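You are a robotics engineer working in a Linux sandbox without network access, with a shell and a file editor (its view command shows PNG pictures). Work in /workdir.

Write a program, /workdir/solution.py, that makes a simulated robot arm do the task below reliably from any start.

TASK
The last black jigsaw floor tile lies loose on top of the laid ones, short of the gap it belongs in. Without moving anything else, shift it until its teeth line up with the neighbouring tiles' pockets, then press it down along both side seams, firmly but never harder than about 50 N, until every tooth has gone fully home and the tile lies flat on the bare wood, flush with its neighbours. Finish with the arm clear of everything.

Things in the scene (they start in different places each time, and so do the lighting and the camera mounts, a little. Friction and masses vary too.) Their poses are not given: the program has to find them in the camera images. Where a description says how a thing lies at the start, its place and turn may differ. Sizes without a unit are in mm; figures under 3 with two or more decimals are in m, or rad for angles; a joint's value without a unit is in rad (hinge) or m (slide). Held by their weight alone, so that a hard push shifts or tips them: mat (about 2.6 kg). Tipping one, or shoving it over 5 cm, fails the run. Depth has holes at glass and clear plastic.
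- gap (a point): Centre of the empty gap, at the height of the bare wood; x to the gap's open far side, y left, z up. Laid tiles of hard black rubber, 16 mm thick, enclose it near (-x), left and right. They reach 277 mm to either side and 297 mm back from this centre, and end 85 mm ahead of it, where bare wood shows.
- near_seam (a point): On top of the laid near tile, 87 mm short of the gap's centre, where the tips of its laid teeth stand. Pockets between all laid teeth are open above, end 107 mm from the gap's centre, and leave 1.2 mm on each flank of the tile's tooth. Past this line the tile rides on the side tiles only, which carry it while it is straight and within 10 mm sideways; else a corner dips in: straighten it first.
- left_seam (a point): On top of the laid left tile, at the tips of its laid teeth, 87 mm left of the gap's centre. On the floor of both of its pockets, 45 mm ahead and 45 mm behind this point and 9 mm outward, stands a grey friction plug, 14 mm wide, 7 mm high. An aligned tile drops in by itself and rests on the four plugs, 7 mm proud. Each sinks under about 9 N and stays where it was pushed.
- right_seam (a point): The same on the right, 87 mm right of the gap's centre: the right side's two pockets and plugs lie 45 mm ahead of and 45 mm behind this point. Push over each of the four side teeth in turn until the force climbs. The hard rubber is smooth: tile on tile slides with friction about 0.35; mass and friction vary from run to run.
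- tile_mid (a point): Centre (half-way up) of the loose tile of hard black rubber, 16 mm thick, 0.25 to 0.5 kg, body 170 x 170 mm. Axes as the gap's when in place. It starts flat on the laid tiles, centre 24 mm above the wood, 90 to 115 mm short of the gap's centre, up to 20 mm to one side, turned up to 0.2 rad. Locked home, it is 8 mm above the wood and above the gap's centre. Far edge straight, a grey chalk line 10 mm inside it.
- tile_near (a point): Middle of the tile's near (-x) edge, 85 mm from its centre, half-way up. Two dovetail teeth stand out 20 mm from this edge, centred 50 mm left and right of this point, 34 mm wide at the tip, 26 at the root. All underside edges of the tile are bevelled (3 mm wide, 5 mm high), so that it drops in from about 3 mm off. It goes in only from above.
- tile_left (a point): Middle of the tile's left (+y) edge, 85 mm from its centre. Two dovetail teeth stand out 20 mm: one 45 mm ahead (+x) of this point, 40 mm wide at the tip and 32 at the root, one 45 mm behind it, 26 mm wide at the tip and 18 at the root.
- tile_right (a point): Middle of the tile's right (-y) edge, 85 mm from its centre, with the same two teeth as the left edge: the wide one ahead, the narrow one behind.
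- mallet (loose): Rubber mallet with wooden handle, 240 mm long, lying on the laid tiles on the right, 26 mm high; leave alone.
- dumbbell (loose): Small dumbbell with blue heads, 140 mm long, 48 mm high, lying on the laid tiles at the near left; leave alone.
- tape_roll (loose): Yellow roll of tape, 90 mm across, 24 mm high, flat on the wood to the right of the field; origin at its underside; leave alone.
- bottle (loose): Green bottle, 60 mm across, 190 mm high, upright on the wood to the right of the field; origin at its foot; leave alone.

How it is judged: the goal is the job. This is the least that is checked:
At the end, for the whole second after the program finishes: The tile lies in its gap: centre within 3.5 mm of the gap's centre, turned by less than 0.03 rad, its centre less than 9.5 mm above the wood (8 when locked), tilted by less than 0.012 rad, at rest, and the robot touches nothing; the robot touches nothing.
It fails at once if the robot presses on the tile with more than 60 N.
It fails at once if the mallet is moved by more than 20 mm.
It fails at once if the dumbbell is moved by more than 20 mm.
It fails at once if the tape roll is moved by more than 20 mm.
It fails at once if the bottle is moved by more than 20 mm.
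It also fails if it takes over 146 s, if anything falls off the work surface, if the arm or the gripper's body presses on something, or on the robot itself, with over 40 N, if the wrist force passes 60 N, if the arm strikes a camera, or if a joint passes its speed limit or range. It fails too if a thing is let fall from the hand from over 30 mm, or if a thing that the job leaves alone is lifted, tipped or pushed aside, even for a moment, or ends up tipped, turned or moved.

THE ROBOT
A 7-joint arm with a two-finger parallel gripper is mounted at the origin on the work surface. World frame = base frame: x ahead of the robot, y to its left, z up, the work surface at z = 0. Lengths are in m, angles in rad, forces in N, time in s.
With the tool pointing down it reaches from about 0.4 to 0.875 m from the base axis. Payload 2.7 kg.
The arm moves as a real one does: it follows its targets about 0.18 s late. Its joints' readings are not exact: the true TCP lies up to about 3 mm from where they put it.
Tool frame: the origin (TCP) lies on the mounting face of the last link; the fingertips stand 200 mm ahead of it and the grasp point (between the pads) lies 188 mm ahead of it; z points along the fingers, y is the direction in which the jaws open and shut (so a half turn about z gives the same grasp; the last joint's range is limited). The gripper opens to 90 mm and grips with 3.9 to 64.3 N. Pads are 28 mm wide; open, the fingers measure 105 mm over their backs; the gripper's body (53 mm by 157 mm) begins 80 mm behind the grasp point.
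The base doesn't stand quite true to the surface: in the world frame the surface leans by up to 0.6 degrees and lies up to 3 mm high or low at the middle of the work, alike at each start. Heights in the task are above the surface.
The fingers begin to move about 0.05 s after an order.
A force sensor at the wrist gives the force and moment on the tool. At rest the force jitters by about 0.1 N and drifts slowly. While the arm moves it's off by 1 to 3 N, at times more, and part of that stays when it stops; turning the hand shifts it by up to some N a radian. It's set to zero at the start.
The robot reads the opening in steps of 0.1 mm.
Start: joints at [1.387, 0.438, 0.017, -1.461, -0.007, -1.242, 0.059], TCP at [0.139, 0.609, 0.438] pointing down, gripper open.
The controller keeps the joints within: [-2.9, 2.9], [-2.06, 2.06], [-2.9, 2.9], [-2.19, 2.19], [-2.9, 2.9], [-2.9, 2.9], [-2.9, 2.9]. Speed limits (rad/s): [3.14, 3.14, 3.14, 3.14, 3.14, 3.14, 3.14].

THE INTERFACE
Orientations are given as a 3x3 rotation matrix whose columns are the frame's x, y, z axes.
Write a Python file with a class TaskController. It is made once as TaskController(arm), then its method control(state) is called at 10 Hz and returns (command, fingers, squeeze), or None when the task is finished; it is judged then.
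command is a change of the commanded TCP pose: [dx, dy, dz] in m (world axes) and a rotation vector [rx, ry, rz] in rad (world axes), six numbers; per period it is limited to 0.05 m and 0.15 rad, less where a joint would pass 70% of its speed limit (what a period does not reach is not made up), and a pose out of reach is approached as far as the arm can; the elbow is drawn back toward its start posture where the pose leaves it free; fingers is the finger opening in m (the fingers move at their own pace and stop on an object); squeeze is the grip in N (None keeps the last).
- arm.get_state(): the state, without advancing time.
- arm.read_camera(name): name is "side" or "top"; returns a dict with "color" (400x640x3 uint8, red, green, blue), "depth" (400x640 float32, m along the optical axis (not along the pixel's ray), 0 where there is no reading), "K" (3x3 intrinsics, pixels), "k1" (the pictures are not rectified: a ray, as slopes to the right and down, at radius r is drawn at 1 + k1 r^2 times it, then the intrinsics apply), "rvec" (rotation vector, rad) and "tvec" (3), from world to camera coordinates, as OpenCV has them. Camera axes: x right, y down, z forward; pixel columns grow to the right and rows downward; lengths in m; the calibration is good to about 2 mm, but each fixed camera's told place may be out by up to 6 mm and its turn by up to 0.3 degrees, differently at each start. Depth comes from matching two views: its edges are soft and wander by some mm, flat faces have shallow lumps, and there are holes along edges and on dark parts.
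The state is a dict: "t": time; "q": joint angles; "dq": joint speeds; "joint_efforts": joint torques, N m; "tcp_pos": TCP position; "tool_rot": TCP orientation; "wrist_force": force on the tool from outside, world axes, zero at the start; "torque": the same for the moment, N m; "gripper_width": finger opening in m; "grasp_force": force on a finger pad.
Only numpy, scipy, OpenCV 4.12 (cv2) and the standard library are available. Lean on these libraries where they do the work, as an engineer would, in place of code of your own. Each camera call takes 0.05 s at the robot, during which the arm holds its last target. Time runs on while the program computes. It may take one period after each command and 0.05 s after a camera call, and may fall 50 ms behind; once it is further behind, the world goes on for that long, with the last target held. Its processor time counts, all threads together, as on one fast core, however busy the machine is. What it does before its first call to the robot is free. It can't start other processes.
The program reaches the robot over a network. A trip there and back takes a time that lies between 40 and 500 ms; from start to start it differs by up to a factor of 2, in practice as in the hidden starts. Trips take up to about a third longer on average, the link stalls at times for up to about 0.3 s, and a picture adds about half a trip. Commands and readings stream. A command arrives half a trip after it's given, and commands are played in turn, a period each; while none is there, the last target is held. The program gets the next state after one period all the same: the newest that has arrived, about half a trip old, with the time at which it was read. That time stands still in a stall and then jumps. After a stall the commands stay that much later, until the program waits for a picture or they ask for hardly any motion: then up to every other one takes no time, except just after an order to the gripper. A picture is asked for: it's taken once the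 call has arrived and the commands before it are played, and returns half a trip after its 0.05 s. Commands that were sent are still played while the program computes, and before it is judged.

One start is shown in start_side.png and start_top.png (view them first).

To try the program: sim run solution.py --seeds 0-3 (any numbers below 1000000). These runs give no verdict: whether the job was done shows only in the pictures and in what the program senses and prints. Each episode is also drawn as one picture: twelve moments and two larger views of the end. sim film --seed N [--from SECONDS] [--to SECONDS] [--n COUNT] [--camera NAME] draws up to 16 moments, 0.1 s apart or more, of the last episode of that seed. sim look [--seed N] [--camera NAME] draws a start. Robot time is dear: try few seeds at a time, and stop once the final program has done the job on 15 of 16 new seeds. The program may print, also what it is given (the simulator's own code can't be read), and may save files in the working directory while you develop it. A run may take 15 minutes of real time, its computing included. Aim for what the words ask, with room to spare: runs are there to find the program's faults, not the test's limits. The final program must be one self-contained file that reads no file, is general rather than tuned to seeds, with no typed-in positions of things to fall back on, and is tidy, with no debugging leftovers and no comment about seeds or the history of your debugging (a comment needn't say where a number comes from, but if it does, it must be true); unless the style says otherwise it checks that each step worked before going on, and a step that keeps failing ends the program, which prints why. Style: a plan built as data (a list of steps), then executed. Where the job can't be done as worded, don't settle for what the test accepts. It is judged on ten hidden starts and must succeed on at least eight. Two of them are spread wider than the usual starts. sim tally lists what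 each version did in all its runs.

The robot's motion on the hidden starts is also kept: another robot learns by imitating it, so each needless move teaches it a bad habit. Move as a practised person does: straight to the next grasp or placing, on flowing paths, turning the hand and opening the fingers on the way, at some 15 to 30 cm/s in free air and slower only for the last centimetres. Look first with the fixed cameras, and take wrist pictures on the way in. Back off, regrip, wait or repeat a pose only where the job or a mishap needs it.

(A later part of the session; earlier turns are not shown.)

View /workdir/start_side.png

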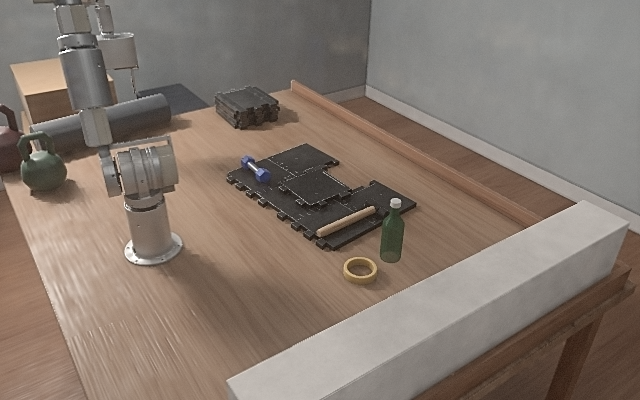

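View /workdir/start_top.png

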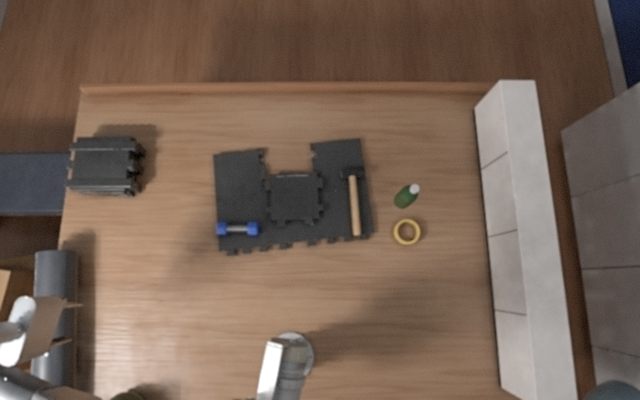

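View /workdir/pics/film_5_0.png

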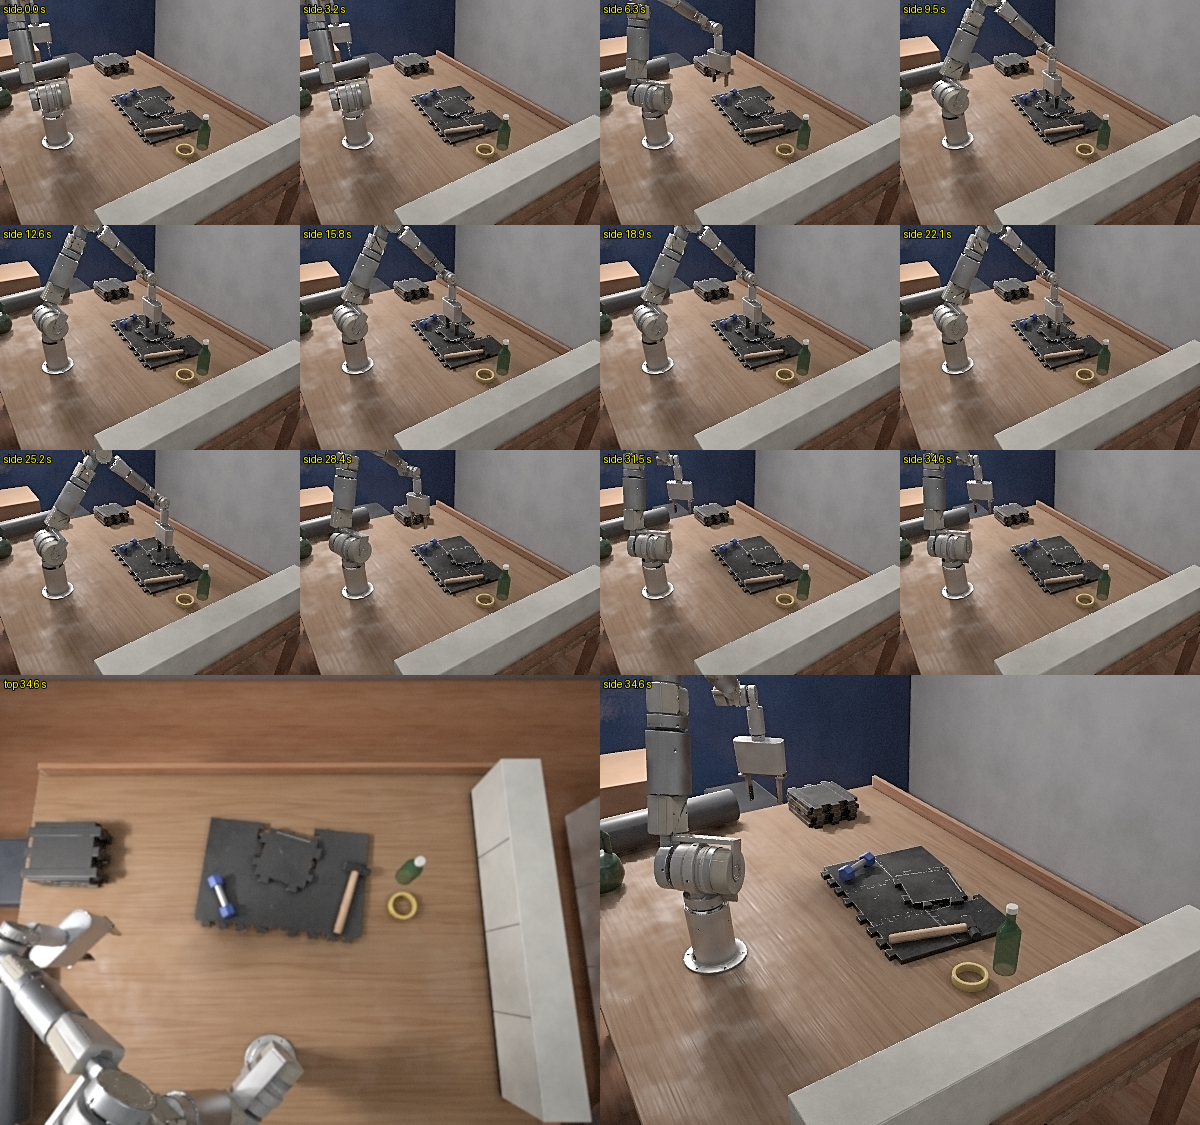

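```bash
cd /workdir; cat > p2.py <<'E'
import pickle,sys,numpy as np
from scipy.spatial.transform import Rotation as Rot
np.set_printoptions(precision=2,suppress=True,linewidth=220,floatmode='fixed')
log=pickle.load(open(sys.argv[1],'rb'))[0]
q0=log[104][1]['q']; e0=log[104][1]['joint_efforts']; print(q0)
for i,(tag,st,p) in enumerate(log):
    if not(44<i<232) or i%3: continue
    R=st['tool_rot']; tip=st['tcp_pos']+.2*R[:,2]; F=st['wrist_force']; M=st['torque']-np.cross(.2*R[:,2],F)
    print(i,tag,'tilt',np.array([R[1,2],-R[0,2]])*1e3,'yaw %.1f'%(1e3*np.arctan2(R[1,0],R[0,0])),'tip',tip*1e3,'F',F,'Mtip',M,'dq',(st['q']-q0)*1e3,'e',st['joint_efforts']-e0)
E
python3 p2.py data/e1_*.pkl
```

```text
[ 0.07  0.59 -0.06 -1.79  0.05 -0.77  0.01]
45 fly tilt [ 0.88 -6.61] yaw -29.5 tip [576.88 -19.76 104.91] F [ 0.13  0.26 -0.18] Mtip [-0.06 -0.02 -0.00] dq [ 159.62  -44.46 -222.25   96.01  133.92 -162.10 -109.19] e [-0.54  3.55 -0.49 -0.73 -0.04  0.09  0.02]
48 fly tilt [-0.02 -1.60] yaw -30.1 tip [574.05 -20.42  71.60] F [ 0.42  0.10 -0.43] Mtip [-0.04  0.06 -0.01] dq [ 132.89  -11.62 -185.44   62.25  127.06  -96.30 -104.46] e [-0.27  0.92 -0.54  0.42 -0.05  0.13 -0.00]
51 fly tilt [-0.15 -0.73] yaw -30.3 tip [573.53 -20.56  49.29] F [ 0.36 -1.35  0.29] Mtip [0.25 0.05 0.00] dq [ 113.64   12.86 -158.82   43.45  120.76  -50.83  -99.57] e [ 0.08 -2.45 -0.89  0.62 -0.07  0.00  0.02]
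54 fly tilt [-0.40 -0.35] yaw -30.2 tip [573.53 -20.63  43.35] F [ 0.24 -0.79 -0.12] Mtip [ 0.14  0.03 -0.01] dq [  99.09   16.44 -138.21   36.38  107.38  -37.50  -88.82] e [-0.11 -9.12 -0.66  0.15 -0.04 -0.04 -0.01]
57 touch tilt [-0.87  3.01] yaw -30.1 tip [572.76 -20.70  41.31] F [ 0.21 -0.44  0.02] Mtip [ 0.07  0.02 -0.00] dq [  89.35   16.44 -124.29   33.21   96.11  -35.61  -79.60] e [ -0.11 -25.01  -0.60   0.16  -0.03  -0.03   0.01]
60 touch tilt [-0.27 -0.81] yaw -30.2 tip [573.58 -20.60  43.49] F [ 0.23 -0.33  0.33] Mtip [0.05 0.03 0.00] dq [  75.83    7.89 -105.24   29.10   80.61  -33.56  -66.91] e [ -0.11 -24.25  -0.47   0.18  -0.03  -0.01   0.02]
63 touch tilt [-0.11 -1.77] yaw -30.2 tip [573.76 -20.56  43.73] F [ 0.31 -0.40  0.04] Mtip [ 0.06  0.04 -0.01] dq [ 66.10   4.07 -91.53  25.93  69.74 -31.55 -57.97] e [ -0.10 -24.32  -0.38   0.19  -0.01   0.00   0.00]
66 touch tilt [-0.11 -1.72] yaw -30.2 tip [573.75 -20.56  42.89] F [ 0.22 -0.56 -0.00] Mtip [ 0.09  0.03 -0.00] dq [ 57.90   2.63 -80.06  23.03  60.90 -28.86 -50.69] e [ -0.06 -24.39  -0.36   0.21  -0.01  -0.01   0.01]
69 touch tilt [-0.12 -1.74] yaw -30.2 tip [573.75 -20.56  42.00] F [ 0.16 -0.29  0.19] Mtip [ 0.05  0.01 -0.01] dq [ 50.05   1.44 -69.11  20.21  52.49 -26.09 -43.74] e [ -0.07 -24.36  -0.32   0.19  -0.02   0.00   0.03]
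72 touch tilt [-0.12 -1.74] yaw -30.2 tip [573.75 -20.56  41.28] F [ 0.14 -0.42  0.22] Mtip [ 0.06  0.00 -0.00] dq [ 44.29   0.71 -61.09  18.10  46.35 -23.95 -38.66] e [ -0.05 -24.35  -0.27   0.19  -0.02  -0.02  -0.00]
75 touch tilt [-0.12 -1.74] yaw -30.2 tip [573.75 -20.56  40.18] F [ 0.19 -0.49  0.26] Mtip [0.07 0.02 0.00] dq [ 36.42  -0.08 -50.17  15.18  38.01 -20.86 -31.74] e [ -0.03 -24.35  -0.22   0.17  -0.01  -0.03   0.02]
78 touch tilt [-0.12 -1.74] yaw -30.2 tip [573.75 -20.56  39.30] F [ 0.42 -0.29  0.02] Mtip [ 0.04  0.06 -0.01] dq [ 30.84  -0.46 -42.45  13.05  32.14 -18.50 -26.85] e [ -0.03 -24.32  -0.19   0.17  -0.02  -0.02   0.01]
81 touch tilt [-0.12 -1.75] yaw -30.2 tip [573.76 -20.56  38.38] F [ 0.07 -0.57 -0.12] Mtip [ 0.09  0.01 -0.00] dq [ 25.53  -0.66 -35.11  11.00  26.56 -16.09 -22.20] e [ -0.02 -24.32  -0.15   0.15  -0.00  -0.02   0.01]
84 touch tilt [-0.12 -1.75] yaw -30.2 tip [573.76 -20.56  37.73] F [ 0.13 -0.22  0.05] Mtip [0.03 0.01 0.00] dq [ 22.14  -0.69 -30.41   9.65  22.99 -14.44 -19.23] e [ -0.03 -24.31  -0.13   0.13  -0.02  -0.02   0.01]
87 touch tilt [-0.11 -1.89] yaw -30.2 tip [573.79 -20.56  36.66] F [ 0.51 -0.49 -0.18] Mtip [ 0.08  0.08 -0.00] dq [ 16.72  -0.70 -22.95   7.44  17.33 -11.60 -14.51] e [ -0.02 -23.64  -0.10   0.12   0.01  -0.02   0.02]
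90 touch tilt [-0.09 -2.14] yaw -30.2 tip [573.84 -20.55  35.96] F [ 0.41 -0.11 -0.08] Mtip [ 0.00  0.07 -0.01] dq [ 13.16  -0.70 -18.05   5.95  13.63  -9.57 -11.40] e [ -0.02 -22.28  -0.08   0.12   0.01  -0.01   0.01]
93 touch tilt [-0.07 -2.48] yaw -30.2 tip [573.92 -20.55  35.32] F [0.37 0.03 0.08] Mtip [-0.02  0.05 -0.01] dq [ 10.03  -0.69 -13.76   4.60  10.38  -7.63  -8.69] e [  0.00 -19.90  -0.05   0.11   0.01  -0.02  -0.00]
96 touch tilt [-0.03 -3.00] yaw -30.2 tip [574.04 -20.54  34.67] F [ 0.36 -0.18  0.04] Mtip [ 0.02  0.05 -0.01] dq [ 6.79 -0.70 -9.30  3.16  7.02 -5.44 -5.87] e [ -0.01 -15.64  -0.05   0.09  -0.01  -0.02   0.01]
99 touch tilt [ 0.01 -3.58] yaw -30.2 tip [574.17 -20.53  34.08] F [ 0.55 -0.31  0.16] Mtip [ 0.05  0.09 -0.00] dq [ 3.96 -0.69 -5.43  1.86  4.10 -3.35 -3.43] e [ 0.00 -9.61 -0.02  0.09  0.02 -0.03  0.02]
102 touch tilt [ 0.05 -4.29] yaw -30.2 tip [574.33 -20.52  33.54] F [ 0.11 -0.31  0.09] Mtip [ 0.04  0.01 -0.01] dq [ 1.37 -0.70 -1.87  0.61  1.42 -1.22 -1.18] e [-0.00 -1.23 -0.03  0.09  0.02 -0.02  0.02]
105 touch tilt [-0.04 -2.77] yaw -30.2 tip [573.98 -20.54  31.77] F [ 0.37 -0.46  0.11] Mtip [ 0.08  0.05 -0.01] dq [-0.84  1.55  1.15 -0.50 -0.83  0.74  0.72] e [ 0.01 -0.56  0.00  0.09  0.00 -0.01 -0.01]
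108 hold tilt [ 0.01 -2.22] yaw -29.6 tip [574.03 -20.55  31.46] F [-3.10  0.03  9.87] Mtip [0.52 0.14 0.16] dq [-2.70  1.86  3.61 -0.56 -2.69  0.68  1.69] e [-0.24  3.59  0.33 -1.29 -0.07  0.77  0.19]
111 hold tilt [ 0.09 -1.94] yaw -29.4 tip [574.04 -20.55  31.38] F [-4.73  0.11 16.91] Mtip [0.89 0.15 0.24] dq [-4.24  1.74  5.64 -0.74 -4.21  0.54  2.73] e [-0.39  5.51  0.58 -2.01 -0.15  1.47  0.29]
114 hold tilt [ 0.16 -1.65] yaw -29.2 tip [574.06 -20.56  31.31] F [-6.54  0.20 24.17] Mtip [1.26 0.17 0.33] dq [-5.81  1.61  7.72 -0.90 -5.78  0.38  3.78] e [-0.53  6.12  0.81 -2.59 -0.20  2.01  0.38]
117 hold tilt [ 0.15 -1.38] yaw -28.7 tip [574.10 -20.56  31.26] F [-9.19  0.38 28.59] Mtip [1.49 0.21 0.46] dq [-7.02  1.55  9.37 -0.93 -7.13  0.13  4.40] e [-0.71  5.32  0.98 -3.06 -0.24  2.08  0.49]
120 hold tilt [ 0.14 -1.40] yaw -28.7 tip [574.32 -20.58  31.23] F [-9.67  0.40 32.61] Mtip [1.69 0.22 0.47] dq [-8.69  1.47 11.59 -0.86 -8.92  0.09  5.93] e [-0.73  4.26  1.09 -3.66 -0.28  2.17  0.52]
123 hold tilt [ 0.13 -1.20] yaw -28.3 tip [574.36 -20.58  31.19] F [-11.78   0.38  36.04] Mtip [1.89 0.23 0.57] dq [-9.61  1.42 12.85 -0.88 -9.95 -0.09  6.40] e [-0.86  3.65  1.23 -4.03 -0.30  2.18  0.63]
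126 hold tilt [ 0.08 -1.41] yaw -28.6 tip [574.58 -20.59  31.19] F [-10.21   0.67  37.08] Mtip [1.88 0.24 0.48] dq [-10.60   1.39  14.18  -0.78 -11.08   0.04   7.57] e [-0.80  0.55  1.24 -3.97 -0.33  1.70  0.59]
129 hold tilt [ 0.08 -1.22] yaw -28.4 tip [574.60 -20.60  31.15] F [-12.28   0.72  40.45] Mtip [2.06 0.25 0.58] dq [-11.45   1.35  15.34  -0.80 -12.02  -0.14   8.14] e [-0.93 -0.00  1.36 -4.27 -0.36  1.69  0.65]
132 hold tilt [ 0.07 -1.10] yaw -28.1 tip [574.62 -20.60  31.14] F [-13.61   0.73  42.45] Mtip [2.17 0.25 0.64] dq [-11.98   1.32  16.05  -0.82 -12.60  -0.25   8.41] e [-0.96 -0.35  1.40 -4.47 -0.37  1.73  0.72]
135 hold tilt [ 0.05 -1.27] yaw -28.2 tip [574.77 -20.61  31.12] F [-12.55   0.89  42.16] Mtip [2.08 0.20 0.56] dq [-12.67   1.30  16.99  -0.77 -13.38  -0.12   9.16] e [-1.06 -1.33  1.54 -4.69 -0.40  1.69  0.65]
138 hold tilt [ 0.01 -1.38] yaw -28.5 tip [574.88 -20.62  31.16] F [-11.76   0.72  39.69] Mtip [2.02 0.26 0.55] dq [-13.42   1.15  18.02  -0.79 -14.28  -0.10  10.16] e [-0.88 -3.21  1.34 -4.59 -0.38  1.23  0.64]
141 hold tilt [ 0.01 -1.26] yaw -28.3 tip [574.90 -20.62  31.14] F [-12.98   0.61  41.63] Mtip [2.16 0.26 0.60] dq [-13.94   1.12  18.73  -0.81 -14.84  -0.20  10.42] e [-0.95 -3.54  1.43 -4.75 -0.39  1.24  0.70]
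144 hold tilt [-0.01 -1.37] yaw -28.9 tip [574.85 -20.61  31.16] F [-10.52   0.48  38.42] Mtip [2.00 0.22 0.49] dq [-14.51   0.81  19.54  -1.22 -15.53   0.02  11.60] e [-0.80 -3.02  1.29 -4.41 -0.33  1.26  0.53]
147 hold tilt [ 0.02 -1.31] yaw -28.7 tip [574.87 -20.61  31.16] F [-11.30   0.64  39.34] Mtip [2.02 0.23 0.53] dq [-14.95   0.77  20.11  -1.23 -15.96  -0.04  11.78] e [-0.85 -4.11  1.33 -4.29 -0.36  1.04  0.59]
150 hold tilt [-0.05 -1.33] yaw -28.6 tip [574.87 -20.62  31.19] F [-11.23   0.50  35.98] Mtip [1.87 0.26 0.52] dq [-15.23   0.63  20.54  -1.33 -16.40  -0.05  12.08] e [-0.82 -5.38  1.24 -4.25 -0.32  0.78  0.59]
153 hold tilt [-0.06 -1.35] yaw -28.5 tip [574.87 -20.62  31.20] F [-10.44   0.43  35.15] Mtip [1.82 0.23 0.48] dq [-15.80   0.45  21.34  -1.54 -17.06   0.03  12.55] e [-0.75 -5.25  1.20 -4.17 -0.33  0.75  0.61]
156 hold tilt [-0.05 -1.28] yaw -28.5 tip [574.88 -20.62  31.19] F [-11.21   0.49  36.25] Mtip [1.88 0.24 0.52] dq [-16.12   0.44  21.75  -1.54 -17.37  -0.04  12.82] e [-0.81 -5.44  1.24 -4.29 -0.33  0.76  0.60]
159 hold tilt [-0.11 -1.44] yaw -29.1 tip [574.82 -20.61  31.23] F [-8.29  0.33 31.21] Mtip [1.62 0.22 0.39] dq [-16.44   0.12  22.26  -1.94 -17.87   0.22  13.87] e [-0.63 -7.06  1.04 -3.53 -0.29  0.34  0.42]
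162 hold tilt [-0.09 -1.38] yaw -29.0 tip [574.84 -20.61  31.22] F [-9.12  0.50 32.28] Mtip [1.66 0.21 0.42] dq [-16.79   0.10  22.71  -1.95 -18.20   0.15  14.02] e [-0.68 -7.34  1.09 -3.61 -0.29  0.24  0.47]
165 hold tilt [-0.08 -1.34] yaw -28.9 tip [574.84 -20.61  31.22] F [-9.48  0.49 33.29] Mtip [1.71 0.23 0.45] dq [-16.99   0.09  22.98  -1.95 -18.42   0.11  14.12] e [-0.71 -7.46  1.12 -3.69 -0.32  0.23  0.49]
168 hold tilt [-0.09 -1.28] yaw -28.8 tip [574.85 -20.62  31.21] F [-10.03   0.54  34.14] Mtip [1.75 0.24 0.47] dq [-17.24   0.07  23.32  -1.96 -18.69   0.06  14.24] e [-0.74 -8.03  1.15 -3.73 -0.31  0.23  0.53]
171 hold tilt [-0.15 -1.46] yaw -29.2 tip [574.81 -20.62  31.27] F [-7.56  0.33 27.81] Mtip [1.44 0.19 0.35] dq [-17.54  -0.25  23.78  -2.31 -19.16   0.29  15.07] e [-0.56 -9.20  0.94 -3.06 -0.26 -0.26  0.39]
174 drag tilt [-0.14 -1.45] yaw -29.2 tip [574.81 -20.62  31.27] F [-7.50  0.38 27.66] Mtip [1.42 0.21 0.35] dq [-17.74  -0.29  24.05  -2.36 -19.37   0.28  15.25] e [-0.57 -9.19  0.94 -3.07 -0.26 -0.29  0.39]
177 drag tilt [-0.14 -1.45] yaw -29.2 tip [574.82 -20.61  31.27] F [-7.45  0.38 27.65] Mtip [1.42 0.21 0.35] dq [-17.86  -0.32  24.23  -2.38 -19.50   0.28  15.36] e [-0.57 -9.20  0.95 -3.06 -0.26 -0.29  0.39]
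180 drag tilt [-0.05 -1.39] yaw -29.6 tip [574.80 -20.62  31.26] F [-7.87  0.90 28.21] Mtip [1.44 0.22 0.38] dq [-18.13  -0.35  24.51  -2.43 -19.61   0.25  15.75] e [-0.89 -7.50  0.74 -1.80 -0.27 -0.44  0.42]
183 drag tilt [ 0.38 -0.66] yaw -32.7 tip [574.62 -20.64  31.24] F [-5.81  3.17 27.19] Mtip [1.41 0.13 0.29] dq [-18.91  -0.36  25.16  -2.34 -19.50  -0.57  18.59] e [-2.16  0.22 -0.56  4.64 -0.12 -0.92  0.32]
186 drag tilt [ 0.53 -0.49] yaw -46.4 tip [578.41 -22.99  31.36] F [-3.33  1.78 12.57] Mtip [0.65 0.15 0.12] dq [-23.63   5.01  25.61   8.39 -19.58  -6.08  28.22] e [-1.34  5.39 -2.53  9.09  0.35 -1.63  0.14]
189 drag tilt [ 0.42 -0.41] yaw -62.2 tip [584.99 -26.14  31.32] F [-3.56  1.59 11.54] Mtip [0.64 0.09 0.12] dq [-29.33  14.72  25.60  26.82 -19.58 -14.90  38.60] e [-1.21  4.99 -3.82  9.15  0.74 -1.63  0.13]
192 drag tilt [ 0.30 -0.48] yaw -81.9 tip [593.02 -30.09  31.25] F [-3.57  1.51 11.51] Mtip [0.65 0.07 0.12] dq [-36.32  26.62  25.60  49.46 -19.58 -25.57  51.81] e [-1.19  4.32 -4.56  9.12  1.00 -1.65  0.15]
195 drag2 tilt [ 0.23 -0.50] yaw -95.9 tip [598.34 -32.93  31.22] F [-3.44  1.51 10.75] Mtip [0.65 0.06 0.12] dq [-41.24  34.56  25.61  64.66 -19.58 -32.80  61.20] e [-1.35  4.02 -4.38  9.29  1.03 -1.68  0.14]
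198 drag2 tilt [ 0.16 -0.82] yaw -108.2 tip [602.62 -35.56  31.19] F [-3.38  1.55 11.15] Mtip [ 0.64 -0.01  0.10] dq [-45.69  40.90  25.62  76.77 -19.57 -38.26  69.25] e [-1.24  3.02 -3.16  8.93  0.75 -1.76  0.12]
201 drag2 tilt [ 0.16 -1.45] yaw -115.2 tip [604.53 -37.19  31.18] F [-2.10  2.55  9.32] Mtip [0.49 0.07 0.08] dq [-48.46  43.52  25.65  81.81 -19.54 -40.05  73.63] e [-1.69  2.73 -0.56  9.01  0.08 -2.02  0.09]
204 drag2 tilt [ 0.29 -0.04] yaw -117.3 tip [606.92 -38.28  31.15] F [-4.34  0.47 10.15] Mtip [ 0.57 -0.09  0.12] dq [-52.04  47.39  28.00  89.54 -21.29 -45.26  75.32] e [-0.63  3.14  0.13  9.78 -0.27 -1.66  0.15]
207 drag2 tilt [-0.13  0.11] yaw -117.5 tip [613.27 -39.48  31.14] F [-3.31 -0.21  9.64] Mtip [0.61 0.12 0.13] dq [-56.76  56.13  32.17 106.91 -25.20 -53.94  77.23] e [-0.31  2.74  0.44  9.95 -0.19 -1.66  0.17]
210 drag2 tilt [-0.18  0.11] yaw -117.5 tip [615.47 -39.78  31.12] F [-3.59  0.25  9.15] Mtip [0.49 0.05 0.13] dq [-58.18  59.15  33.53 112.92 -26.35 -56.90  77.78] e [-0.28  2.58  0.48  9.98 -0.15 -1.66  0.15]
213 drag2 tilt [-0.25  0.05] yaw -117.6 tip [628.44 -41.38  31.05] F [-3.74 -0.37  9.57] Mtip [ 0.59 -0.00  0.13] dq [-66.14  77.17  41.37 148.75 -32.77 -74.51  80.89] e [-0.19  1.47  0.46  9.99 -0.15 -1.71  0.14]
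216 drag2 tilt [-0.23  0.01] yaw -117.6 tip [636.67 -42.32  31.00] F [-3.48  0.27  9.10] Mtip [0.44 0.03 0.12] dq [-71.16  88.69  46.63 171.74 -37.04 -85.87  83.02] e [-0.16  0.84  0.46  9.97 -0.14 -1.74  0.13]
219 drag2 tilt [-0.19 -0.09] yaw -117.6 tip [641.76 -42.88  30.97] F [-3.25 -0.19  8.76] Mtip [0.53 0.06 0.11] dq [-74.63  95.74  50.52 185.89 -40.19 -92.85  84.74] e [-0.15  0.22  0.40  9.77 -0.15 -1.75  0.14]
222 up tilt [-0.17 -0.09] yaw -117.5 tip [643.02 -43.01  30.95] F [-3.21  0.00  8.69] Mtip [0.49 0.06 0.12] dq [-76.29  97.29  52.70 189.16 -41.98 -94.54  85.93] e [-0.09  0.22  0.37  9.80 -0.16 -1.75  0.15]
225 up tilt [-0.14  0.40] yaw -117.4 tip [643.10 -43.03  30.92] F [-3.79  0.14 11.28] Mtip [0.59 0.09 0.15] dq [-78.01  97.26  55.21 189.31 -44.05 -95.21  87.40] e [-0.18 -0.57  0.49  9.47 -0.17 -1.52  0.18]
228 up tilt [-0.22  2.44] yaw -118.0 tip [642.94 -43.01  31.13] F [ 1.05 -0.45  0.51] Mtip [ 0.08  0.09 -0.01] dq [-79.14  97.47  57.02 190.53 -45.71 -98.25  89.28] e [  0.01 -24.80   0.09  10.76  -0.01  -3.30  -0.02]
231 up tilt [-0.17  4.08] yaw -117.8 tip [644.19 -43.02  48.32] F [ 0.21 -1.35 -0.45] Mtip [ 0.25  0.01 -0.01] dq [ -79.85   78.03   58.06  204.56  -46.59 -133.36   89.79] e [  0.06 -32.14   0.13  11.70  -0.08  -2.98   0.01]
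```

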